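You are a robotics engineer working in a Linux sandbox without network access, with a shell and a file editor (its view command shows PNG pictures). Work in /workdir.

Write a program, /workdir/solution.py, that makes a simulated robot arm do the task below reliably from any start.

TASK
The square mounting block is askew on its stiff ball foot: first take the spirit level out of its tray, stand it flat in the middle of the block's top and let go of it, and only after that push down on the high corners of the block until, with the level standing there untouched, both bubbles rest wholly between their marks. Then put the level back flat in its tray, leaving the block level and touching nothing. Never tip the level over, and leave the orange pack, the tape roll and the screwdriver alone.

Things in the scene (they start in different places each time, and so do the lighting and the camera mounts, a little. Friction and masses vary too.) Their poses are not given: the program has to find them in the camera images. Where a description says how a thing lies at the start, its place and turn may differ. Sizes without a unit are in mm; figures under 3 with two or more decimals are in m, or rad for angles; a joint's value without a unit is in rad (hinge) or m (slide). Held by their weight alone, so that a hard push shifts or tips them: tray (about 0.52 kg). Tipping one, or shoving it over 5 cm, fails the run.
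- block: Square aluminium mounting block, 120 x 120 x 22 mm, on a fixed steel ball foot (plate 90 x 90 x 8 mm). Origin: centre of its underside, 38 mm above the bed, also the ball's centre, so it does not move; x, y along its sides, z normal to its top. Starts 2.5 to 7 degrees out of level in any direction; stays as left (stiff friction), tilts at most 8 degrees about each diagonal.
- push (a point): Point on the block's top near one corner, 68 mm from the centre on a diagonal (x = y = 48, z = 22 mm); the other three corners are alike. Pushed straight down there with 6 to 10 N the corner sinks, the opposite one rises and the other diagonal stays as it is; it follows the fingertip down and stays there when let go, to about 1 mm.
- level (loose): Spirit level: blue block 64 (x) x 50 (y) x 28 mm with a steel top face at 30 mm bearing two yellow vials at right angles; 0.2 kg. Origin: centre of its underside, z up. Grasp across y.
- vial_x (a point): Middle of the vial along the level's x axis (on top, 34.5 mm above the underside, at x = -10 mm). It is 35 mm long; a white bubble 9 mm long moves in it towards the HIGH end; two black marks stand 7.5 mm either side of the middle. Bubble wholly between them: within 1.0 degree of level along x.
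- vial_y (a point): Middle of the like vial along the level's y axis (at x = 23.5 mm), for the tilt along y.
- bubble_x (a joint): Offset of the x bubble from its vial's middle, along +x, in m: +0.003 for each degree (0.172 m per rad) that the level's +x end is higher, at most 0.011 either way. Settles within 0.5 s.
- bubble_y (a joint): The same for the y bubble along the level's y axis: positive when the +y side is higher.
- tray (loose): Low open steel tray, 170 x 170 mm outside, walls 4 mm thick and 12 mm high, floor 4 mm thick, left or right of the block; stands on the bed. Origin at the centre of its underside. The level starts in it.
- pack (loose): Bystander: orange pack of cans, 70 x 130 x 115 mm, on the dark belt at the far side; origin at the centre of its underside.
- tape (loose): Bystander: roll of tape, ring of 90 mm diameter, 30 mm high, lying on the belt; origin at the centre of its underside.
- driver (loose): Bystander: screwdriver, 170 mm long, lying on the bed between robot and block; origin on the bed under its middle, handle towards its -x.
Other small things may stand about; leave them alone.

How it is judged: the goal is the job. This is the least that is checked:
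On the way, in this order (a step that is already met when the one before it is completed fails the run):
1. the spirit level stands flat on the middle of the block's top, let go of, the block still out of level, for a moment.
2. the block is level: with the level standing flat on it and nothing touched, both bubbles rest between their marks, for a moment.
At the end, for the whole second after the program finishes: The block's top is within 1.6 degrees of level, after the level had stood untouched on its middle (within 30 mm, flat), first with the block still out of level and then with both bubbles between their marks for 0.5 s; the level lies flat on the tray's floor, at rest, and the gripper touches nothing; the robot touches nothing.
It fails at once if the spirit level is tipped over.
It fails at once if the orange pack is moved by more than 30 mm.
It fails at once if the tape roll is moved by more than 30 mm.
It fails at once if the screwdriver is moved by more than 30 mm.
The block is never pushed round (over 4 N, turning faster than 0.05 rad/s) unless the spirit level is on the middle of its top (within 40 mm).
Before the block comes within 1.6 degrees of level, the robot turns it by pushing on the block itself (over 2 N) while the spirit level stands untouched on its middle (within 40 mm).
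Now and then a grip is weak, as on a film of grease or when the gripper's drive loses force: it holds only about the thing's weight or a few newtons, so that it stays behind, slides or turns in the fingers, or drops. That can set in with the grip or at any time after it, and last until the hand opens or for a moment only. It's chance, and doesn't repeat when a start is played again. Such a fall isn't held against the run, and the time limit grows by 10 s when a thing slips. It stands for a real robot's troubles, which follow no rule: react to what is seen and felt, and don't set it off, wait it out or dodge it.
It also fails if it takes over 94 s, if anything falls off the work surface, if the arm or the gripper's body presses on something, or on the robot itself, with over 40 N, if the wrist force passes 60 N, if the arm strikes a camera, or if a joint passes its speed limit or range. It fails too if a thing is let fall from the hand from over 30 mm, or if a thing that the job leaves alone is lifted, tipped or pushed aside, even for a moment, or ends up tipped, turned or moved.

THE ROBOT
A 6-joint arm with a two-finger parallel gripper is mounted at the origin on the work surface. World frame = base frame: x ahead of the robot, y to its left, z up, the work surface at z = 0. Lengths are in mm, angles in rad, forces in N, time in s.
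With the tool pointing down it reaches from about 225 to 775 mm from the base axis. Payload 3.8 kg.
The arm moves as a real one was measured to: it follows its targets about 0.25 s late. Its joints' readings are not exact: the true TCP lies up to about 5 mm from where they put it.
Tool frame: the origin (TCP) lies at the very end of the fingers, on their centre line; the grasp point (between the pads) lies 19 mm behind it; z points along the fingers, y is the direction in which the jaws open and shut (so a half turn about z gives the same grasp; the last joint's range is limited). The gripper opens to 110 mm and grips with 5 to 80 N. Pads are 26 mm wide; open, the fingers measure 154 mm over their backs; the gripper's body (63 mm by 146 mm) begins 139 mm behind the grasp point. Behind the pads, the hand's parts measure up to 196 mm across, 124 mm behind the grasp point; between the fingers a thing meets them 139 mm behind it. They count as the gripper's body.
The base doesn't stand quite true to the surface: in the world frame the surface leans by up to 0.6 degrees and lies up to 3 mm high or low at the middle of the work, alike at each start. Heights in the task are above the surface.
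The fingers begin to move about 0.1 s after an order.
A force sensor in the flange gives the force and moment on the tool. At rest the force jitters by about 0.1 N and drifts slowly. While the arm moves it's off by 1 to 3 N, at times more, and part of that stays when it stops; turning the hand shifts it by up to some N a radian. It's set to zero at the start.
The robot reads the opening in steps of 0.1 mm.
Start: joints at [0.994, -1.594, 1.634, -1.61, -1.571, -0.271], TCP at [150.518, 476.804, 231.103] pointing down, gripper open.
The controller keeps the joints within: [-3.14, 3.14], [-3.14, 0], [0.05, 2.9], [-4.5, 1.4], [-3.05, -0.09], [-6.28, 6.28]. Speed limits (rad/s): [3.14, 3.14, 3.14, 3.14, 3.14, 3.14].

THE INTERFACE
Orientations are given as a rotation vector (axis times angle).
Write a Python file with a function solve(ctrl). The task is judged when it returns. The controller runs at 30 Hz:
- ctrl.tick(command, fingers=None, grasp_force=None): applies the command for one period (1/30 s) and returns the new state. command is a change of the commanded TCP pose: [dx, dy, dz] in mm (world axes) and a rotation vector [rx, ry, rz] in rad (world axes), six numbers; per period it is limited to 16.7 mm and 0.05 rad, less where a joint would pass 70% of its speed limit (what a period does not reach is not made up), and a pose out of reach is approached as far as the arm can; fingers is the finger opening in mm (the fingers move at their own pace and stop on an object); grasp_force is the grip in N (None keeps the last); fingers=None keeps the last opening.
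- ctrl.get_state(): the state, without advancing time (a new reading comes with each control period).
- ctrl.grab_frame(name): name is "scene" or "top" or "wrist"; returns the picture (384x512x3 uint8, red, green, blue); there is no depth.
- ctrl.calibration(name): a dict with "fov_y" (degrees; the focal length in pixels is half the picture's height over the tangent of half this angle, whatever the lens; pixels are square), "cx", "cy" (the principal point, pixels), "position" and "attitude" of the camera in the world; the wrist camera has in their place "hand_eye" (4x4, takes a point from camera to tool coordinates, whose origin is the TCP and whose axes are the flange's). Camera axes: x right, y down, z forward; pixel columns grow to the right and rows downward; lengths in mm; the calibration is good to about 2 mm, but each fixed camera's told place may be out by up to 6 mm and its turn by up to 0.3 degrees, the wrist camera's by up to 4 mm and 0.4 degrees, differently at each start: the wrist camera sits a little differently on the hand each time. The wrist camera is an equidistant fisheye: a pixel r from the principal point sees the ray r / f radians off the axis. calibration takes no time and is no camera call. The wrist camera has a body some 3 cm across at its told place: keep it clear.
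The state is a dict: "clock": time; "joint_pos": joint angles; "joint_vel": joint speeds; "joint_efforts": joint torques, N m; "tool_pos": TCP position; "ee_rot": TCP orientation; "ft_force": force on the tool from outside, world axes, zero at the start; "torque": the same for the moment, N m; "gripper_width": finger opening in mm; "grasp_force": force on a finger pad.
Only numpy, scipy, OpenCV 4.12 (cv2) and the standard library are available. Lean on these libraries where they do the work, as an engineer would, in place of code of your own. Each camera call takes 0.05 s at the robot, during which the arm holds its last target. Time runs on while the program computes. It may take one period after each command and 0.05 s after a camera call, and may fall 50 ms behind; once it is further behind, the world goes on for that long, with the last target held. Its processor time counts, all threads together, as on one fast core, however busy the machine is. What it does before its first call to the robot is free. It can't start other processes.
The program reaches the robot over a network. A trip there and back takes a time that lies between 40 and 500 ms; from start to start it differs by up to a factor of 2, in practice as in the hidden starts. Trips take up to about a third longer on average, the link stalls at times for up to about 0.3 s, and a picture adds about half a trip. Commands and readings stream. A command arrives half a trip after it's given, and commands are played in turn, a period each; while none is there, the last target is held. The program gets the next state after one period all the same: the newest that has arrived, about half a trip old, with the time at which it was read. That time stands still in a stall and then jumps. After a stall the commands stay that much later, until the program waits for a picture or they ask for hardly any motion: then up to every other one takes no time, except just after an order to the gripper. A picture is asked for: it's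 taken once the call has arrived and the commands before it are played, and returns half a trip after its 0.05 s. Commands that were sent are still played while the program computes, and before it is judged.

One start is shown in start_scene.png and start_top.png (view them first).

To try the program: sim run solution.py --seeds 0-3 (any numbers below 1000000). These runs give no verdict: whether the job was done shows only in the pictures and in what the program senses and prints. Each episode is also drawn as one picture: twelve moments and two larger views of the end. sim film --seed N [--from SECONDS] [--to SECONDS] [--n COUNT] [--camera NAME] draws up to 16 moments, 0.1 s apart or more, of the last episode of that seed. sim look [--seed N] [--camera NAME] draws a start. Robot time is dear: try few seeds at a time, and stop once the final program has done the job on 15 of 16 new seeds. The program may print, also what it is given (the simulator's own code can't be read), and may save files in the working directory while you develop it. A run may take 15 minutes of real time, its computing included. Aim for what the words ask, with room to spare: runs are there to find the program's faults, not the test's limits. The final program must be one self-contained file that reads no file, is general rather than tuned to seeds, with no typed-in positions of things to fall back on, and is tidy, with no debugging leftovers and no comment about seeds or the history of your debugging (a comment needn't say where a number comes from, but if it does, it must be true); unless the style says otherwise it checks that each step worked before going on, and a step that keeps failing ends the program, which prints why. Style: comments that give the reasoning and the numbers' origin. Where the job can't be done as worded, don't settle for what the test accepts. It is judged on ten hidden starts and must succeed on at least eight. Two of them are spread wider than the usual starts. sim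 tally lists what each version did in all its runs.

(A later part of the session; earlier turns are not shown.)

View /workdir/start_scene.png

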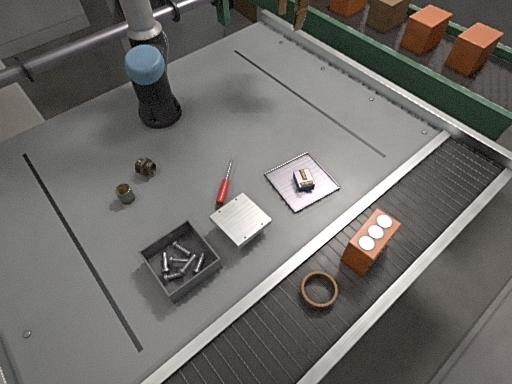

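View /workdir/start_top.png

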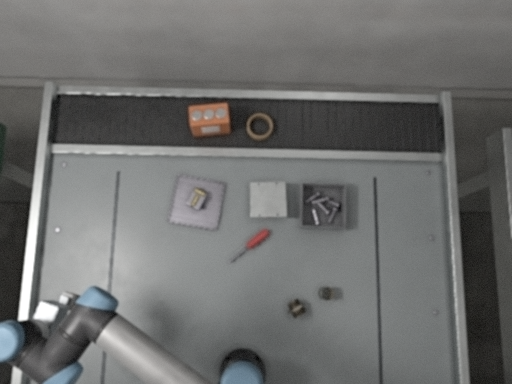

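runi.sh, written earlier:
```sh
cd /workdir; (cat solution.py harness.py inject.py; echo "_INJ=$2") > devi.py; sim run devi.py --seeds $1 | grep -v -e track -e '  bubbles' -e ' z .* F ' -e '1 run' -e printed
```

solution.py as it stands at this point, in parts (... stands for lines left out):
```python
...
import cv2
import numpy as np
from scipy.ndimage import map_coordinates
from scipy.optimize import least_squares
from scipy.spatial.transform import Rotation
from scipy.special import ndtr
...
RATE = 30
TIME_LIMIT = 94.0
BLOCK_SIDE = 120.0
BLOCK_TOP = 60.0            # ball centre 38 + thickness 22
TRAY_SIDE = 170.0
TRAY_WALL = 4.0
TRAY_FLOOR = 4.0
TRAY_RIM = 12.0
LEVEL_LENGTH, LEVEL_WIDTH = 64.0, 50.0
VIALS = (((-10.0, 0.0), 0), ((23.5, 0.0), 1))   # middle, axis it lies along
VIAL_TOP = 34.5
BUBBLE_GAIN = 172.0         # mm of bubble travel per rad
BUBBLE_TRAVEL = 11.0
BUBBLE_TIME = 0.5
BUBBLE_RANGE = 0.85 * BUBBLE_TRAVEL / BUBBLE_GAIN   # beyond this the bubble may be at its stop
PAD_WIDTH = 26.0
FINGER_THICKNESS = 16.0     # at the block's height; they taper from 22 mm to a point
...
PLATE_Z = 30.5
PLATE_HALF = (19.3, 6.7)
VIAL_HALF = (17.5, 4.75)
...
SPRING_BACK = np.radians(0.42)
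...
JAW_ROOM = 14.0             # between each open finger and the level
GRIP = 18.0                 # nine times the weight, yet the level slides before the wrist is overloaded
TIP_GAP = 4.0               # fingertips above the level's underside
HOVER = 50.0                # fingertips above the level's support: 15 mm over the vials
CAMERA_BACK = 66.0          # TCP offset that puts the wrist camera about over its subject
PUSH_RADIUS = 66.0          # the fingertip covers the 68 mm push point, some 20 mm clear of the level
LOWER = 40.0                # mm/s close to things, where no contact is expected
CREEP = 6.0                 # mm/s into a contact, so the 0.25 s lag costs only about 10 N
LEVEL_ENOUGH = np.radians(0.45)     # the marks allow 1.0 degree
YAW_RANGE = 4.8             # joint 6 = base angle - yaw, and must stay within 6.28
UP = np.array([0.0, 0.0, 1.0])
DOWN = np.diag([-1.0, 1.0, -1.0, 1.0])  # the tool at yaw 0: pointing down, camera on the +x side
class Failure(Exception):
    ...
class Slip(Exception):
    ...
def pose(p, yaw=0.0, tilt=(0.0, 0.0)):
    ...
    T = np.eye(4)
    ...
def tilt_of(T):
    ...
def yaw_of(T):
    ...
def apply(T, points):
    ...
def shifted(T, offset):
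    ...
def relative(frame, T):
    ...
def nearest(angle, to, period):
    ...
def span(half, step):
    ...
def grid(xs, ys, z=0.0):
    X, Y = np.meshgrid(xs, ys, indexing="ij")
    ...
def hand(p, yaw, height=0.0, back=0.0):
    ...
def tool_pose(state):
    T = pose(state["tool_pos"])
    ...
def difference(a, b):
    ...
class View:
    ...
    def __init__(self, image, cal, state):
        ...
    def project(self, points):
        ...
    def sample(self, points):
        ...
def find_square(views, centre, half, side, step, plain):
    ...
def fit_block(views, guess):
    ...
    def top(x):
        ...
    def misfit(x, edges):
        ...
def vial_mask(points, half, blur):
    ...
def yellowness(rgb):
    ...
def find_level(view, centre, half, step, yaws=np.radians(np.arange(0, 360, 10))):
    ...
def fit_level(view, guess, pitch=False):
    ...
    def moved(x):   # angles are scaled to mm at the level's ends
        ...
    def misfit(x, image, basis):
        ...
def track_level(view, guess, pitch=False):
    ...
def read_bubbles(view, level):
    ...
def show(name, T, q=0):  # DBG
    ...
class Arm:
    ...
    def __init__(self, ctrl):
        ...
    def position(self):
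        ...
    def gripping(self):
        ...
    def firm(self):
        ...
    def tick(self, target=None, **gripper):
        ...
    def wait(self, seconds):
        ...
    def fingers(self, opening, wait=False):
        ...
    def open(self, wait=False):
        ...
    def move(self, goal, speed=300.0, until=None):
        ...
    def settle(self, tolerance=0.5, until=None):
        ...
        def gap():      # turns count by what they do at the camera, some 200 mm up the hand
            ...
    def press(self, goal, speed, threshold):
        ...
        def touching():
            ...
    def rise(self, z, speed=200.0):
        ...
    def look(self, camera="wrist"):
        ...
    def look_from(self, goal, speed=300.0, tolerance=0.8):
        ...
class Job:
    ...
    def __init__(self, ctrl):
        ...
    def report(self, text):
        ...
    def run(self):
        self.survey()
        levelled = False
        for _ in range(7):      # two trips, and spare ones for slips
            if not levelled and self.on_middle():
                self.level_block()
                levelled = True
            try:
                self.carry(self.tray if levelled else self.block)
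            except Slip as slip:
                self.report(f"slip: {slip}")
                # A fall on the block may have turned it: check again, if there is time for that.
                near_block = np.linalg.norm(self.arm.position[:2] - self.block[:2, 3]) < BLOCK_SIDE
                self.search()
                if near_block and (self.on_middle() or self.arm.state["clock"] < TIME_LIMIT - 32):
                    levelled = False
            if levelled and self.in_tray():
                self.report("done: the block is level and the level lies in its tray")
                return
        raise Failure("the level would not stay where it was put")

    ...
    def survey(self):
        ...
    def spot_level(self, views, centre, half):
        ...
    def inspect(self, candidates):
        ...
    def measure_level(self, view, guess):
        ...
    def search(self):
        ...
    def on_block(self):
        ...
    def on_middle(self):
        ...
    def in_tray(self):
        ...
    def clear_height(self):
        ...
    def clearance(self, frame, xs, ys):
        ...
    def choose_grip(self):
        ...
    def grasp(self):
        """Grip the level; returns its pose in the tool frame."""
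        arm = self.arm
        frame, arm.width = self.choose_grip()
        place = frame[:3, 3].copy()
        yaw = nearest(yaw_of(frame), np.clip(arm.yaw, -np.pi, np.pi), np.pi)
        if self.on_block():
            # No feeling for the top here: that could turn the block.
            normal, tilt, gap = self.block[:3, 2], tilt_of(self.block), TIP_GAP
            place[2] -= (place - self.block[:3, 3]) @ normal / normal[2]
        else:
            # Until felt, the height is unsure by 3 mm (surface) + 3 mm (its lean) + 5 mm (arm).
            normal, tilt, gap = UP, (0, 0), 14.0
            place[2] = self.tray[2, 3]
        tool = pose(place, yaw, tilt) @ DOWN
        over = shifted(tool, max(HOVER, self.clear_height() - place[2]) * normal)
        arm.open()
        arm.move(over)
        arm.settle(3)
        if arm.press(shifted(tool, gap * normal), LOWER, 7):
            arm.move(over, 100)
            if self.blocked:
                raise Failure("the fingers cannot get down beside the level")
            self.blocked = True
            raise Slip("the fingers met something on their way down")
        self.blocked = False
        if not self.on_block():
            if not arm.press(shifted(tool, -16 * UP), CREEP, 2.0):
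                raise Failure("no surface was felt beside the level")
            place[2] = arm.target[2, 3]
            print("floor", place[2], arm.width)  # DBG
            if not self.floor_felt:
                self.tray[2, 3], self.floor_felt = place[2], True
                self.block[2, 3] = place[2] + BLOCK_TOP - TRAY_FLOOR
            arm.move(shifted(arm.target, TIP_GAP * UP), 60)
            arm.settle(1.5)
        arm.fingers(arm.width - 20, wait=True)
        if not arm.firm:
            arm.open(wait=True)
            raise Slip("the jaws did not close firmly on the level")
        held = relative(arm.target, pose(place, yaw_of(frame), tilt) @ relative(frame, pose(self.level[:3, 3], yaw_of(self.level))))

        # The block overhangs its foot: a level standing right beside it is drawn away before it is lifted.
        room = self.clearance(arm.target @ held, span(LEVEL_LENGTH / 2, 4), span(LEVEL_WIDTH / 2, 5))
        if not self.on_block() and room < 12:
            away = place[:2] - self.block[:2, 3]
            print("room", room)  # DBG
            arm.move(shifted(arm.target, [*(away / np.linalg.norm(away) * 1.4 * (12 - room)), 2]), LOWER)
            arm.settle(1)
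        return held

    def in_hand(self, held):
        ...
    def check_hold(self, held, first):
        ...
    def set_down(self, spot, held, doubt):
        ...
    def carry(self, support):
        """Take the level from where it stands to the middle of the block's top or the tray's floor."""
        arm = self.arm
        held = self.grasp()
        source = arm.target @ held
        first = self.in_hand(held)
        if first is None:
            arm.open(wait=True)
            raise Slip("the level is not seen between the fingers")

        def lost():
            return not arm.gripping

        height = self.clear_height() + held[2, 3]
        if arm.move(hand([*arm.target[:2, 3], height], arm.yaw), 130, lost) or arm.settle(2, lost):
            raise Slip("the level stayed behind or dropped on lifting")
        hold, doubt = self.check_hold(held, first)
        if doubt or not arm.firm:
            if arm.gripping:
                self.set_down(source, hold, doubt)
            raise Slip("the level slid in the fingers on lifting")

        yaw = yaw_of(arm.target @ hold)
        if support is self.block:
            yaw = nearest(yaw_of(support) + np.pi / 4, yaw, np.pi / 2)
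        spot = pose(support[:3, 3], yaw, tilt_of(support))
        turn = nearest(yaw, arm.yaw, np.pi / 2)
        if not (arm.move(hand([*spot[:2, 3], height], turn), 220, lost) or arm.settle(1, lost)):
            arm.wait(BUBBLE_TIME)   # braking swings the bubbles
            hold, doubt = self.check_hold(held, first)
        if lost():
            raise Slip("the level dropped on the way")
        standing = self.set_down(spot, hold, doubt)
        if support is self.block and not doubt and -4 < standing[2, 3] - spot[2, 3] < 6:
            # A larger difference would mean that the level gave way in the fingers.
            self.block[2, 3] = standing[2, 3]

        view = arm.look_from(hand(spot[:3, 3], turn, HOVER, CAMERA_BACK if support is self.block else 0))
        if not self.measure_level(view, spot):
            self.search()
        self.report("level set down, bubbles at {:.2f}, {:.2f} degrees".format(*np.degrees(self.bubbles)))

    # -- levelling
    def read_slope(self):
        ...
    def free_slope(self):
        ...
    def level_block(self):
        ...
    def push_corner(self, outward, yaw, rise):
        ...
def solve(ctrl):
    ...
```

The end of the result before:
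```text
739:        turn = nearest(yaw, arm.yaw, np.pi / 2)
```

```bash
cd /workdir; python3 - <<'E'
s=open('solution.py').read()
def rep(a,b):
    global s
    assert s.count(a)==1,a
    s=s.replace(a,b)
rep("pose(place, yaw_of(frame), tilt) @ relative(frame, pose(self.level[:3, 3], yaw_of(self.level))))","pose([*self.level[:2, 3], place[2]], yaw_of(self.level), tilt))")
rep('''        yaw = yaw_of(arm.target @ hold)
        if support is self.block:
            yaw = nearest(yaw_of(support) + np.pi / 4, yaw, np.pi / 2)
        spot = pose(support[:3, 3], yaw, tilt_of(support))
        turn = nearest(yaw, arm.yaw, np.pi / 2)
''','''        # On the block the vials go along the nearest diagonals; in the tray any yaw will do.
        now = yaw_of(arm.target @ hold)
        yaw = nearest(yaw_of(support) + np.pi / 4, now, np.pi / 2) if support is self.block else now
        spot = pose(support[:3, 3], yaw, tilt_of(support))
        hand_yaw = arm.yaw + yaw - now
''')
rep("height], turn)","height], hand_yaw)")
rep("hand(spot[:3, 3], turn,","hand(spot[:3, 3], hand_yaw,")
open('solution.py','w').write(s)
E
bash runi.sh 17 "[(1,75,1)]" 62;  bash runi.sh 18 "[(1,80,1)]" 58
```

```text
seed 17: ran (69.81 s, 1.19 s of it while the program computed)
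  peaks (forces smoothed over 0.04 s; joint_speed as a share of its limit): {'wrist_N': 10.26, 'joint_speed': 0.48}
    block0 [598.  -87.5  60. ] yaw 45.0 n [0. 0.] 0.73
    level0 [(array([ 518., -354.,    4.]), 0.68), (array([ 530., -357.,    4.]), 0.83)]
    block [598.9 -87.3  63.5] yaw 42.8 n [-1.3  -3.75] 1.0
    tray [ 524.4 -351.7   12. ] yaw 75.0 n [0. 0.] 0.99
    floor 6.868287137882272 50.0
      13.8 in hand [ 1.4 -1.1  1.5] yaw -180.0 n [0.16 0.  ] 0
      15.2 in hand [ 1.4 -1.2  1.1] yaw -179.8 n [0.01 0.  ] 0
    INJECT at 16.0833 [ 551.85716003 -265.31562942   90.58009553]
     16.4 s  slip: the level dropped on the way
    level0 [(array([ 581., -191.,    4.]), 0.87), (array([ 587., -194.,    4.]), 0.76), (array([ 581., -147.,   63.]), 0.22), (array([ 584., -132.,   63.]), 0.39)]
    floor 3.0290076553428738 64.0
    room -5.206441807215484
      29.2 in hand [-11.7  -1.3  -1.2] yaw -91.0 n [0.   0.43] 0
      30.6 in hand [-11.7  -1.2  -1.2] yaw -91.2 n [0.   0.16] 0
      32.8 in hand [-11.2  -0.5  -1.2] yaw -91.7 n [-0.02 -0.52] 0
      35.7 contact 0.9316823035131279
     38.0 s  level set down, bubbles at 3.20, 0.98 degrees
      42.5 corner -1.1884299879294016
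      50.2 corner -1.4421014884078212
     54.5 s  block level to 0.11 degrees
      58.8 in hand [ 1.4 -1.2  0.7] yaw -179.9 n [0.07 0.  ] 0
      59.6 in hand [ 1.4 -1.2  0.6] yaw -179.9 n [0.04 0.  ] 0
      62.4 in hand [ 1.2 -1.2  0.6] yaw -179.9 n [0.18 0.  ] 0
      66.6 contact -0.1301231494972681
     68.4 s  level set down, bubbles at 0.10, 0.03 degrees
     68.4 s  done: the block is level and the level lies in its tray
    saved d/r020.pk
seed 17 drawn, picture: /workdir/pics/film_26_17.png
seed 18: ran (55.13 s, 0.95 s of it while the program computed)
  peaks (forces smoothed over 0.04 s; joint_speed as a share of its limit): {'wrist_N': 9.82, 'joint_speed': 0.44}
    block0 [503.5  56.   60. ] yaw 30.0 n [0. 0.] 0.8
    level0 [(array([536., 339.,   4.]), 0.69), (array([542., 336.,   4.]), 0.69)]
    block [498.7  53.1  62.7] yaw 30.0 n [-5.45  1.51] 1.0
    tray [520.5 339.3  12. ] yaw 80.0 n [0. 0.] 0.98
    floor 7.6586122559202 50.0
      13.3 in hand [ 1.2 -1.6  1.5] yaw -0.0 n [0.01 0.  ] 0
      14.7 in hand [ 1.  -1.6  1.2] yaw -0.0 n [0.15 0.  ] 0
    INJECT at 15.8333 [517.46585644 193.44239546  94.12474828]
      17.5 in hand [  0.9  -1.7 -16. ] yaw -0.0 n [1.58 0.  ] 0
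      21.0 contact -0.880418384898924
     23.3 s  level set down, bubbles at -0.53, -3.61 degrees
      26.3 corner -2.1042218860615236
      34.6 corner -1.4215022958815995
     40.1 s  block level to 0.08 degrees
      44.3 in hand [-3.9 -1.6  1.1] yaw -0.3 n [0.   0.01] 0
      45.2 in hand [-3.8 -1.6  1.2] yaw -0.3 n [0.01 0.01] 0
      48.0 in hand [-4.2 -1.5  0.4] yaw -0.3 n [0.08 0.  ] 0
      52.0 contact 0.8712796011192268
     53.7 s  level set down, bubbles at 0.13, 0.00 degrees
     53.7 s  done: the block is level and the level lies in its tray
    saved d/r021.pk
seed 18 drawn, picture: /workdir/pics/film_27_18.png
```

```bash
cd /workdir; python3 - <<'E'
s=open('solution.py').read()
def rep(a,b):
    global s
    assert s.count(a)==1,a
    s=s.replace(a,b)
i=s.index("                # A fall on the block may"); j=s.index("            if levelled and self.in_tray")
s=s[:i]+'''                # The hand runs on for about 60 mm before a drop is noticed.
                near_block = np.linalg.norm(self.arm.position[:2] - self.block[:2, 3]) < 1.4 * BLOCK_SIDE
                self.search()
                if levelled and near_block:
                    # The fall may have turned the block. Two more trips and a check take some 35 s.
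                    if self.on_middle() or self.arm.state["clock"] < TIME_LIMIT - 35:
                        levelled = False
                    else:
                        self.report("no time is left to check the block again")
'''+s[j:]
open('solution.py','w').write(s)
open('solution_dbg.py','w').write(s)
import re
s=''.join(l for l in s.splitlines(True) if '# DBG' not in l)
s=re.sub(r'\n{4,}','\n\n\n',s)
open('solution.py','w').write(s)
E
sed -n '1,65p;255,800p' solution.py; awk 'length>120{print FILENAME": "FNR}' solution.py
```

```text
"""Level a block on a ball foot with a spirit level, then put the level away.

The fixed cameras only say where to point the wrist camera. The wrist camera
measures poses and reads the bubbles; heights come from touching. The level is
stood with its vials along the block's diagonals, so each bubble answers to one
pair of corners. A high corner is pushed down in steps, each a little shorter
than its bubble asks for, with the camera straight above the vials.

Units: mm, rad, N, s. Poses are 4x4 matrices in the world frame.
"""
import cv2
import numpy as np
from scipy.ndimage import map_coordinates
from scipy.optimize import least_squares
from scipy.spatial.transform import Rotation
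from scipy.special import ndtr

# From the task description.
RATE = 30
TIME_LIMIT = 94.0
BLOCK_SIDE = 120.0
BLOCK_TOP = 60.0            # ball centre 38 + thickness 22
TRAY_SIDE = 170.0
TRAY_WALL = 4.0
TRAY_FLOOR = 4.0
TRAY_RIM = 12.0
LEVEL_LENGTH, LEVEL_WIDTH = 64.0, 50.0
VIALS = (((-10.0, 0.0), 0), ((23.5, 0.0), 1))   # middle, axis it lies along
VIAL_TOP = 34.5
BUBBLE_GAIN = 172.0         # mm of bubble travel per rad
BUBBLE_TRAVEL = 11.0
BUBBLE_TIME = 0.5
BUBBLE_RANGE = 0.85 * BUBBLE_TRAVEL / BUBBLE_GAIN   # beyond this the bubble may be at its stop
PAD_WIDTH = 26.0
FINGER_THICKNESS = 16.0     # at the block's height; they taper from 22 mm to a point

# Measured in wrist pictures: each vial is a half cylinder on a flat dark plate.
PLATE_Z = 30.5
PLATE_HALF = (19.3, 6.7)
VIAL_HALF = (17.5, 4.75)
# Measured: a corner comes back up by this much when the finger leaves it.
SPRING_BACK = np.radians(0.42)

# Choices.
JAW_ROOM = 14.0             # between each open finger and the level
GRIP = 18.0                 # nine times the weight, yet the level slides before the wrist is overloaded
TIP_GAP = 4.0               # fingertips above the level's underside
HOVER = 50.0                # fingertips above the level's support: 15 mm over the vials
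CAMERA_BACK = 66.0          # TCP offset that puts the wrist camera about over its subject
PUSH_RADIUS = 66.0          # the fingertip covers the 68 mm push point, some 20 mm clear of the level
LOWER = 40.0                # mm/s close to things, where no contact is expected
CREEP = 6.0                 # mm/s into a contact, so the 0.25 s lag costs only about 10 N
LEVEL_ENOUGH = np.radians(0.45)     # the marks allow 1.0 degree
YAW_RANGE = 4.8             # joint 6 = base angle - yaw, and must stay within 6.28

UP = np.array([0.0, 0.0, 1.0])
DOWN = np.diag([-1.0, 1.0, -1.0, 1.0])  # the tool at yaw 0: pointing down, camera on the +x side


class Failure(Exception):
    """The job cannot be finished."""


class Slip(Exception):
    """The level is not held as it should be; it has to be found and gripped anew."""
    k = len(patch) // 2
    found = []
    for yaw in yaws:
        template = vial_mask(apply(pose([0, 0, 0], -yaw), patch), VIAL_HALF, step / 2).astype(np.float32)
        _, score, _, (col, row) = cv2.minMaxLoc(cv2.matchTemplate(yellow, template, cv2.TM_CCOEFF_NORMED))
        found.append((pose(points[row + k, col + k] - PLATE_Z * UP, yaw), score))
    return max(found, key=lambda f: f[1])


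def fit_level(view, guess, pitch=False):
    """Refine the level's place, height and yaw (and its pitch about y, if asked).

    Plates, vials and marks are drawn with their parallax; their brightness and
    the glare on the steel are solved linearly. Returns (pose, variance explained).
    """
    points = grid(span(31.5, 0.7), span(22, 0.7)).reshape(-1, 3)
    points = points[vial_mask(points, np.add(PLATE_HALF, 2), 0.1) > 0.5]
    u, v = points[:, :2].T / 30
    plates = guess @ pose(PLATE_Z * UP)
    eye = apply(np.linalg.inv(plates), view.eye)
    flank, crown = (points + (eye - points) * h / eye[2] for h in (2.1, 3.5))

    def moved(x):   # angles are scaled to mm at the level's ends
        return plates @ pose(x[:3], x[3] / 30, (0, x[4] / 30 if pitch else 0))

    def misfit(x, image, basis):
        seen = map_coordinates(image, view.project(apply(moved(x), points)).T[::-1], order=1, output=float)
        seen = (seen - seen.mean()) / (seen.std() + 1e-6)
        return seen - basis @ (basis.T @ seen)

    plate, vial = vial_mask(points, PLATE_HALF, 0.8), vial_mask(flank, VIAL_HALF, 0.8)
    shine = vial_mask(crown, (VIAL_HALF[0], 2.5), 1.3)
    marks = vial_mask(crown, (8, 4), 0.8) - vial_mask(crown, (7, 4), 0.8)
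    steel = [(1 - plate) * term for term in (1, u, v, u * v, u * u, v * v)]
    # Colour pulls the fit in from afar; brightness, which is sharper, finishes it.
    stages = ((cv2.GaussianBlur(yellowness(view.image), (0, 0), 1.2), [np.ones_like(u), vial_mask(flank, VIAL_HALF, 1.6)]),
              (view.image[..., :2].mean(2), steel + [plate, plate * u, vial, vial * u, shine, marks]))
    x = np.zeros(5 if pitch else 4)
    for image, layers in stages:
        basis = np.linalg.qr(np.stack(layers, 1))[0]
        fit = least_squares(misfit, x, args=(image, basis), max_nfev=12, ftol=1e-4)
        x = fit.x
    return moved(x) @ pose(-PLATE_Z * UP), float(1 - np.mean(fit.fun ** 2))


def track_level(view, guess, pitch=False):
    """Find the level near a guess that has about the right yaw and tilt; None if it is not there."""
    yaws = yaw_of(guess) + np.radians([-8, 0, 8])
    rough, score = find_level(view, guess[:3, 3], (20, 20), 1.2, yaws)
    plates = pose(rough[:3, 3] + PLATE_Z * UP, yaw_of(rough), tilt_of(guess))
    level, quality = fit_level(view, plates @ pose(-PLATE_Z * UP), pitch)
    return level if score > 0.5 and quality > 0.7 else None


def read_bubbles(view, level):
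    """Rise of the level's +x and +y ends in rad, or None if a bubble cannot be made out."""
    along = span(15.5, 0.1)
    offsets = span(BUBBLE_TRAVEL + 0.5, 0.05)
    blobs = np.exp(-0.5 * ((along - offsets[:, None]) / 2.3) ** 2)
    blobs -= blobs.mean(1, keepdims=True)
    blobs /= np.linalg.norm(blobs, axis=1, keepdims=True)
    angles = []
    for middle, axis in VIALS:
        strip = apply(level @ pose([*middle, VIAL_TOP], axis * np.pi / 2), grid(along, span(1.5, 0.5)))
        r, g, b = view.sample(strip).mean(1).T
        # Blue in excess of the liquid's own share: zero on liquid, marks and shadows alike.
        white = b - (r + g) * np.median(b / (r + g + 1))
        match = blobs @ white / (np.linalg.norm(white - white.mean()) + 1e-9)
        if match.max() < 0.6:
            return None
        angles.append(offsets[match.argmax()] / BUBBLE_GAIN)
    return np.array(angles)


# ---------------------------------------------------------------- motion

class Arm:
    """Absolute, optionally force-guarded moves on top of the incremental interface."""

    def __init__(self, ctrl):
        self.ctrl = ctrl
        self.state = ctrl.get_state()
        self.target = tool_pose(self.state)
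        self.width = LEVEL_WIDTH    # of the level between the jaws, in the grip in use
        joints = self.state["joint_pos"]
        self.yaw = nearest(yaw_of(self.target @ DOWN), joints[0] - joints[5], 2 * np.pi)  # unwrapped

    @property
    def position(self):
        return np.array(self.state["tool_pos"])

    @property
    def gripping(self):
        """Whether the jaws stand on something as wide as the level."""
        return abs(self.state["gripper_width"] - self.width) < 6

    @property
    def firm(self):
        return self.gripping and self.state["grasp_force"] > GRIP / 2

    def tick(self, target=None, **gripper):
        target = self.target if target is None else target
        self.state = self.ctrl.tick(difference(self.target, target), **gripper)
        self.target = target
        self.yaw = nearest(yaw_of(target @ DOWN), self.yaw, 2 * np.pi)

    def wait(self, seconds):
        """Hold still; returns the mean upward force meanwhile."""
        forces = []
        for _ in range(round(seconds * RATE)):
            self.tick()
            forces.append(self.state["ft_force"][2])
        return np.mean(forces)

    def fingers(self, opening, wait=False):
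        """Order the jaws; with `wait`, stay until they are there or have gripped something."""
        closing = opening < self.state["gripper_width"]
        self.tick(fingers=opening, grasp_force=GRIP)
        if wait:
            for _ in range(int(1.5 * RATE)):
                self.tick()
                if abs(self.state["gripper_width"] - opening) < 2 or (closing and self.firm):
                    break
            self.wait(0.15)

    def open(self, wait=False):
        self.fingers(self.width + 2 * JAW_ROOM, wait)

    def move(self, goal, speed=300.0, until=None):
        """Go straight to goal. Returns True if `until()` ended the move early."""
        a, b = self.target @ DOWN, goal @ DOWN
        yaw = nearest(yaw_of(b), self.yaw, 2 * np.pi)
        if abs(yaw) > YAW_RANGE:
            yaw -= 2 * np.pi * np.sign(yaw)
        start = np.r_[a[:3, 3], self.yaw, tilt_of(a)]
        way = np.r_[b[:3, 3], yaw, tilt_of(b)] - start
        # 1.4 rad/s is just under the controller's 0.05 rad a period.
        periods = int(RATE * max(np.linalg.norm(way[:3]) / speed, np.linalg.norm(way[3:]) / 1.4)) + 1
        ramp = min(periods, 1 + int(speed / 40))
        for share in np.cumsum(np.convolve(np.ones(periods), np.ones(ramp))) / (periods * ramp):
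            x = start + share * way
            self.tick(pose(x[:3], x[3], x[4:]) @ DOWN)
            if until and until():
                return True
        return False

    def settle(self, tolerance=0.5, until=None):
        """Wait for the lagging arm. Returns True if `until()` ended the wait."""
        def gap():      # turns count by what they do at the camera, some 200 mm up the hand
            d = difference(tool_pose(self.state), self.target)
            return np.linalg.norm(d[:3]) + 200 * np.linalg.norm(d[3:])

        for _ in range(3):
            for _ in range(int(1.5 * RATE)):
                if gap() < tolerance:
                    return False
                self.tick()
                if until and until():
                    return True
            # The controller drops what it cannot reach in a period: make that up.
            goal, self.target = self.target, tool_pose(self.state)
            if self.move(goal, 60, until):
                return True
        raise Failure("the arm does not reach its target")

    def press(self, goal, speed, threshold):
        """Move until the upward force has risen by `threshold`. Returns whether it did.

        The sensor's offset shifts with every move, so it is taken afresh. On contact
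        the target, which runs ahead of the arm, is pulled back to where the arm is.
        """
        zero, readings = self.wait(0.1), [-np.inf]

        def touching():
            readings.append(self.state["ft_force"][2] - zero)
            return min(readings[-2:]) > threshold

        if not (self.move(goal, speed, touching) or self.settle(until=touching)):
            return False
        self.tick(shifted(self.target, self.position - self.target[:3, 3]))
        return True

    def rise(self, z, speed=200.0):
        self.move(shifted(self.target, max(z - self.target[2, 3], 0) * UP), speed)

    def look(self, camera="wrist"):
        image = self.ctrl.grab_frame(camera)
        self.state = self.ctrl.get_state()
        return View(image, self.ctrl.calibration(camera), self.state)

    def look_from(self, goal, speed=300.0, tolerance=0.8):
        self.move(goal, speed)
        self.settle(tolerance)
        return self.look()


# ---------------------------------------------------------------- the job

class Job:
    """self.block is the block's top, self.tray the tray's floor, self.level the level's underside."""

    def __init__(self, ctrl):
        self.arm = Arm(ctrl)
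        self.block = self.tray = self.level = None
        self.bubbles = None         # as last read with the level standing free
        self.floor_felt = False
        self.blocked = False        # whether the fingers were stopped on their last way down

    def report(self, text):
        print(f"{self.arm.state['clock']:5.1f} s  {text}")

    def run(self):
        self.survey()
        levelled = False
        for _ in range(7):      # two trips, and spare ones for slips
            if not levelled and self.on_middle():
                self.level_block()
                levelled = True
            try:
                self.carry(self.tray if levelled else self.block)
            except Slip as slip:
                self.report(f"slip: {slip}")
                # The hand runs on for about 60 mm before a drop is noticed.
                near_block = np.linalg.norm(self.arm.position[:2] - self.block[:2, 3]) < 1.4 * BLOCK_SIDE
                self.search()
                if levelled and near_block:
                    # The fall may have turned the block. Two more trips and a check take some 35 s.
                    if self.on_middle() or self.arm.state["clock"] < TIME_LIMIT - 35:
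                        levelled = False
                    else:
                        self.report("no time is left to check the block again")
            if levelled and self.in_tray():
                self.report("done: the block is level and the level lies in its tray")
                return
        raise Failure("the level would not stay where it was put")

    # -- finding things

    def survey(self):
        arm = self.arm
        fixed = [arm.look("top"), arm.look("scene")]
        # The searches cover the part of the bed that lies ahead of the robot and within its reach.
        rough, score = find_square(fixed, np.array([500, 0, BLOCK_TOP]), (250, 380), BLOCK_SIDE, 3.5, True)
        candidates = self.spot_level(fixed, (500, 0), (275, 520))

        # Two views 140 mm apart give the tilt; the second is on the way to the level.
        across = np.sign(candidates[0][1, 3] - rough[1, 3]) * np.array([0, 70, 0])
        for height, yaw in ((60, 0.0), (90, 0.6)):
            views = [arm.look_from(hand(rough[:3, 3] + s * across, yaw, height, CAMERA_BACK), 400) for s in (-1, 1)]
            self.block, fitting = fit_block(views, rough)
            plausible = abs(self.block[2, 3] - BLOCK_TOP) < 15 and np.linalg.norm(tilt_of(self.block)) < 0.18
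            if fitting > 0.5 and plausible:
                break
            rough, _ = find_square(views, rough[:3, 3], (80, 80), BLOCK_SIDE, 2.5, True)
        else:
            raise Failure("the block was not found")

        arm.open()
        view = self.inspect(candidates)
        rim = np.r_[self.level[:2, 3], TRAY_RIM]
        tray, score = find_square([view], rim, (60, 60), TRAY_SIDE - TRAY_WALL, 2.0, False)
        # If the rim is not clear, the spot where the level stands is known to be on the floor.
        self.tray = shifted(tray if score > 0.7 else pose(rim), (TRAY_FLOOR - TRAY_RIM) * UP)

    def spot_level(self, views, centre, half):
        """Rough poses where the level may stand, likeliest first: low down or, later, on the block."""
        found = [find_level(view, np.r_[centre, TRAY_FLOOR], half, 3.0) for view in views]
        if self.block is not None:
            found += [find_level(view, self.block[:3, 3], (60, 60), 3.0) for view in views]
        candidates = [level for level, score in sorted(found, key=lambda f: -f[1]) if score > 0.45]
        if not candidates:
            raise Failure("the level is nowhere to be seen standing upright")
        return candidates

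    def inspect(self, candidates):
        """Measure the level from above, the camera on the far side to spare the arm's reach."""
        for rough in candidates:
            p = rough[:3, 3]
            yaw = nearest(yaw_of(rough), np.arctan2(p[1], p[0]), np.pi)
            for back in (CAMERA_BACK, CAMERA_BACK - 45, CAMERA_BACK + 30):  # glare moves with the viewpoint
                view = self.arm.look_from(hand(np.r_[p[:2], BLOCK_TOP], yaw, HOVER + 10, back))
                guess, score = find_level(view, p, (45, 45), 2.0)
                if score < 0.45:
                    break
                if self.measure_level(view, guess):
                    return view
        raise Failure("the vials cannot be made out from above; the level may have fallen over")

    def measure_level(self, view, guess):
        """Update the free-standing level's pose and bubbles; returns whether both were seen."""
        level = track_level(view, guess)
        bubbles = None if level is None else read_bubbles(view, level)
        if bubbles is not None:
            self.level, self.bubbles = level, bubbles
        return bubbles is not None

    def search(self):
        """Find the level again near where it left the hand."""
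        arm = self.arm
        last = arm.position[:2]
        arm.rise(self.block[2, 3] + HOVER + 10)
        arm.fingers(110)    # wide open, the fingers hide least
        views = [arm.look_from(hand(np.r_[last, BLOCK_TOP], arm.yaw, 110, 40)), arm.look("scene")]
        arm.open()
        self.inspect(self.spot_level(views, last, (200, 200)))

    def on_block(self):
        return self.level[2, 3] > (self.tray[2, 3] + self.block[2, 3]) / 2

    def on_middle(self):
        """Central, and square enough to the diagonals to leave the corners free for the fingers."""
        T = relative(self.block, self.level)
        skew = nearest(yaw_of(T) - np.pi / 4, 0, np.pi / 2)
        return self.on_block() and np.hypot(*T[:2, 3]) < 12 and abs(skew) < np.radians(12)

    def in_tray(self):
        """All corners inside the walls, and flat: a level leaning on the rim tilts over 7 degrees."""
        corners = apply(relative(self.tray, self.level), grid([-1, 1], [-1, 1]) * [LEVEL_LENGTH, LEVEL_WIDTH, 0] / 2)
        inside = np.abs(corners[..., :2]).max() < TRAY_SIDE / 2 - TRAY_WALL
        return inside and np.abs(self.bubbles).max() < np.radians(2)

    # -- moving the level

    def clear_height(self):
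        """18 mm over the block's highest corner: low, so that a fall is short."""
        return self.block[2, 3] + BLOCK_SIDE / np.sqrt(2) * np.linalg.norm(tilt_of(self.block)) + 18

    def clearance(self, frame, xs, ys):
        """Least distance, seen from above, from a grid of points in `frame` to the block."""
        beyond = np.abs(apply(relative(pose(self.block[:3, 3], yaw_of(self.block)), frame), grid(xs, ys))[..., :2])
        beyond -= BLOCK_SIDE / 2
        return np.min(np.linalg.norm(beyond.clip(0), axis=2) + beyond.max(2).clip(None, 0))

    def choose_grip(self):
        """(Frame on the level with its y along the jaws, width gripped).

        Centrally across y, unless the level has fallen so close to the block
        that only a grip off centre or across x leaves room for the fingers.
        """
        level = pose(self.level[:3, 3], yaw_of(self.level))
        options = []
        for turn, width in ((0, LEVEL_WIDTH), (np.pi / 2, LEVEL_LENGTH)):
            for offset in (0, -12, 12):
                frame = level @ pose([0, 0, 0], turn) @ pose([offset, 0, 0])
                finger = width / 2 + JAW_ROOM + np.linspace(0, FINGER_THICKNESS, 4)
                room = self.clearance(frame, span(PAD_WIDTH / 2, 3.25), np.r_[finger, -finger])
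                if self.on_block() or room > 10:
                    return frame, width
                options.append((room, frame, width))
        room, frame, width = max(options, key=lambda option: option[0])
        if room < 0:
            raise Failure("the level lies too close to the block to be gripped")
        return frame, width

    def grasp(self):
        """Grip the level; returns its pose in the tool frame."""
        arm = self.arm
        frame, arm.width = self.choose_grip()
        place = frame[:3, 3].copy()
        yaw = nearest(yaw_of(frame), np.clip(arm.yaw, -np.pi, np.pi), np.pi)
        if self.on_block():
            # No feeling for the top here: that could turn the block.
            normal, tilt, gap = self.block[:3, 2], tilt_of(self.block), TIP_GAP
            place[2] -= (place - self.block[:3, 3]) @ normal / normal[2]
        else:
            # Until felt, the height is unsure by 3 mm (surface) + 3 mm (its lean) + 5 mm (arm).
            normal, tilt, gap = UP, (0, 0), 14.0
            place[2] = self.tray[2, 3]
        tool = pose(place, yaw, tilt) @ DOWN
        over = shifted(tool, max(HOVER, self.clear_height() - place[2]) * normal)
        arm.open()
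        arm.move(over)
        arm.settle(3)
        if arm.press(shifted(tool, gap * normal), LOWER, 7):
            arm.move(over, 100)
            if self.blocked:
                raise Failure("the fingers cannot get down beside the level")
            self.blocked = True
            raise Slip("the fingers met something on their way down")
        self.blocked = False
        if not self.on_block():
            if not arm.press(shifted(tool, -16 * UP), CREEP, 2.0):
                raise Failure("no surface was felt beside the level")
            place[2] = arm.target[2, 3]
            if not self.floor_felt:
                self.tray[2, 3], self.floor_felt = place[2], True
                self.block[2, 3] = place[2] + BLOCK_TOP - TRAY_FLOOR
            arm.move(shifted(arm.target, TIP_GAP * UP), 60)
            arm.settle(1.5)
        arm.fingers(arm.width - 20, wait=True)
        if not arm.firm:
            arm.open(wait=True)
            raise Slip("the jaws did not close firmly on the level")
        held = relative(arm.target, pose([*self.level[:2, 3], place[2]], yaw_of(self.level), tilt))

        # The block overhangs its foot: a level standing right beside it is drawn away before it is lifted.
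        room = self.clearance(arm.target @ held, span(LEVEL_LENGTH / 2, 4), span(LEVEL_WIDTH / 2, 5))
        if not self.on_block() and room < 12:
            away = place[:2] - self.block[:2, 3]
            arm.move(shifted(arm.target, [*(away / np.linalg.norm(away) * 1.4 * (12 - room)), 2]), LOWER)
            arm.settle(1)
        return held

    def in_hand(self, held):
        """The level's pose in the tool frame as the camera sees it now, or None."""
        view = self.arm.look()
        level = track_level(view, view.tool @ held, pitch=True) if self.arm.gripping else None
        if level is None:
            return None
        # Within its range the bubble gives the pitch far better than the outline does.
        bubbles = read_bubbles(view, level)
        if bubbles is not None and abs(bubbles[0]) < BUBBLE_RANGE:
            plates = level @ pose(PLATE_Z * UP, tilt=(0, level[2, 0] - bubbles[0]))
            level, _ = fit_level(view, plates @ pose(-PLATE_Z * UP))
        return relative(view.tool, level)

    def check_hold(self, held, first):
        """Compare with the picture taken at the grasp: (pose in the tool frame, mm it is unsure by).

        The camera's depth is biased by a few mm and scatters by up to 3, so the
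        felt depth `held` stands unless the picture has changed by more than that.
        """
        seen = self.in_hand(held)
        if seen is None:
            return held, 20.0       # it may hang by the very tips
        change = seen[:3, 3] - first[:3, 3]
        slid = np.linalg.norm(change) > 4
        seen[2, 3] = held[2, 3] + (change[2] if slid else 0)
        return seen, 3.0 if slid else 0.0

    def set_down(self, spot, held, doubt):
        """Lower the held level onto the pose `spot`, let go and back off. Returns where it stands."""
        arm = self.arm
        tool, normal = spot @ np.linalg.inv(held), spot[:3, 2]
        if not arm.press(shifted(tool, (8 + doubt) * normal), LOWER, 7) and arm.gripping:
            # 3 N: the level's 2 N weight is carried, and little more.
            if not arm.press(shifted(tool, -20 * normal), CREEP, 3.0) and arm.gripping:
                raise Failure("no support was felt under the level")
        if not arm.gripping:
            raise Slip("the level dropped while being lowered")
        standing = arm.target @ held
        arm.wait(0.2)
        arm.open(wait=True)
        arm.move(shifted(arm.target, (HOVER - TIP_GAP) * normal), 200)
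        return standing

    def carry(self, support):
        """Take the level from where it stands to the middle of the block's top or the tray's floor."""
        arm = self.arm
        held = self.grasp()
        source = arm.target @ held
        first = self.in_hand(held)
        if first is None:
            arm.open(wait=True)
            raise Slip("the level is not seen between the fingers")

        def lost():
            return not arm.gripping

        height = self.clear_height() + held[2, 3]
        if arm.move(hand([*arm.target[:2, 3], height], arm.yaw), 130, lost) or arm.settle(2, lost):
            raise Slip("the level stayed behind or dropped on lifting")
        hold, doubt = self.check_hold(held, first)
        if doubt or not arm.firm:
            if arm.gripping:
                self.set_down(source, hold, doubt)
            raise Slip("the level slid in the fingers on lifting")

        # On the block the vials go along the nearest diagonals; in the tray any yaw will do.
        now = yaw_of(arm.target @ hold)
        yaw = nearest(yaw_of(support) + np.pi / 4, now, np.pi / 2) if support is self.block else now
        spot = pose(support[:3, 3], yaw, tilt_of(support))
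        hand_yaw = arm.yaw + yaw - now
        if not (arm.move(hand([*spot[:2, 3], height], hand_yaw), 220, lost) or arm.settle(1, lost)):
            arm.wait(BUBBLE_TIME)   # braking swings the bubbles
            hold, doubt = self.check_hold(held, first)
        if lost():
            raise Slip("the level dropped on the way")
        standing = self.set_down(spot, hold, doubt)
        if support is self.block and not doubt and -4 < standing[2, 3] - spot[2, 3] < 6:
            # A larger difference would mean that the level gave way in the fingers.
            self.block[2, 3] = standing[2, 3]

        view = arm.look_from(hand(spot[:3, 3], hand_yaw, HOVER, CAMERA_BACK if support is self.block else 0))
        if not self.measure_level(view, spot):
            self.search()
        self.report("level set down, bubbles at {:.2f}, {:.2f} degrees".format(*np.degrees(self.bubbles)))

    # -- levelling

    def read_slope(self):
        """The block's uphill direction times its tilt, from the bubbles; None if they are not legible."""
        if not self.measure_level(self.arm.look(), self.level):
            return None
        yaw = yaw_of(self.level)
        slope = pose([0, 0, 0], yaw)[:2, :2] @ self.bubbles
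        if np.abs(self.bubbles).max() < BUBBLE_RANGE:
            self.block = pose(self.block[:3, 3], yaw_of(self.block), (slope[1], -slope[0]))
        self.level = pose(np.r_[self.level[:2, 3], self.block[2, 3]], yaw, tilt_of(self.block))
        return slope

    def free_slope(self):
        """Read the slope with the hand clear of everything, trying other viewpoints against glare."""
        arm = self.arm
        for back in (PUSH_RADIUS, PUSH_RADIUS - 35, PUSH_RADIUS + 35):
            arm.move(hand(self.block[:3, 3], arm.yaw, HOVER, back))
            arm.settle(2)
            slope = self.read_slope()
            if slope is not None:
                return slope
        raise Failure("the bubbles cannot be read")

    def level_block(self):
        arm = self.arm
        diagonals = yaw_of(self.block) + np.pi / 4 + np.arange(4) * np.pi / 2
        outward = np.c_[np.cos(diagonals), np.sin(diagonals)]
        for _ in range(8):
            slope = self.free_slope()
            if np.abs(outward @ slope).max() < LEVEL_ENOUGH:
                arm.wait(2 * BUBBLE_TIME)   # the bubbles must also rest there
                slope = self.free_slope()
            rises = outward @ slope
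            if rises.max() < LEVEL_ENOUGH:
                self.report(f"block level to {np.degrees(np.linalg.norm(slope)):.2f} degrees")
                return
            # Of the high corners, first the one that needs the least turn of the hand.
            yaws = nearest(diagonals + np.pi, arm.yaw, 2 * np.pi)
            k = np.where(rises >= LEVEL_ENOUGH, np.abs(yaws - arm.yaw), np.inf).argmin()
            self.push_corner(outward[k], yaws[k], rises[k])
        raise Failure("the block does not come level")

    def push_corner(self, outward, yaw, rise):
        """Push the corner in direction `outward` down until its diagonal is level."""
        arm = self.arm
        centre = self.block[:3, 3]
        top = PUSH_RADIUS * max(rise, -self.block[:2, 2] @ outward)
        arm.fingers(0)
        arm.move(hand(centre, yaw, HOVER, PUSH_RADIUS))
        arm.settle(8)
        arm.move(hand(centre, yaw, top + 6, PUSH_RADIUS), 150)
        arm.settle(1)
        if not arm.press(hand(centre, yaw, -8, PUSH_RADIUS), CREEP, 2.0):
            raise Failure("the block's corner was not felt")
        for _ in range(8):
            arm.move(shifted(arm.target, -0.9 * PUSH_RADIUS * rise * UP), 15)
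            arm.wait(0.3 + BUBBLE_TIME)     # the arm's lag, then the bubble's
solution.py: 290
```

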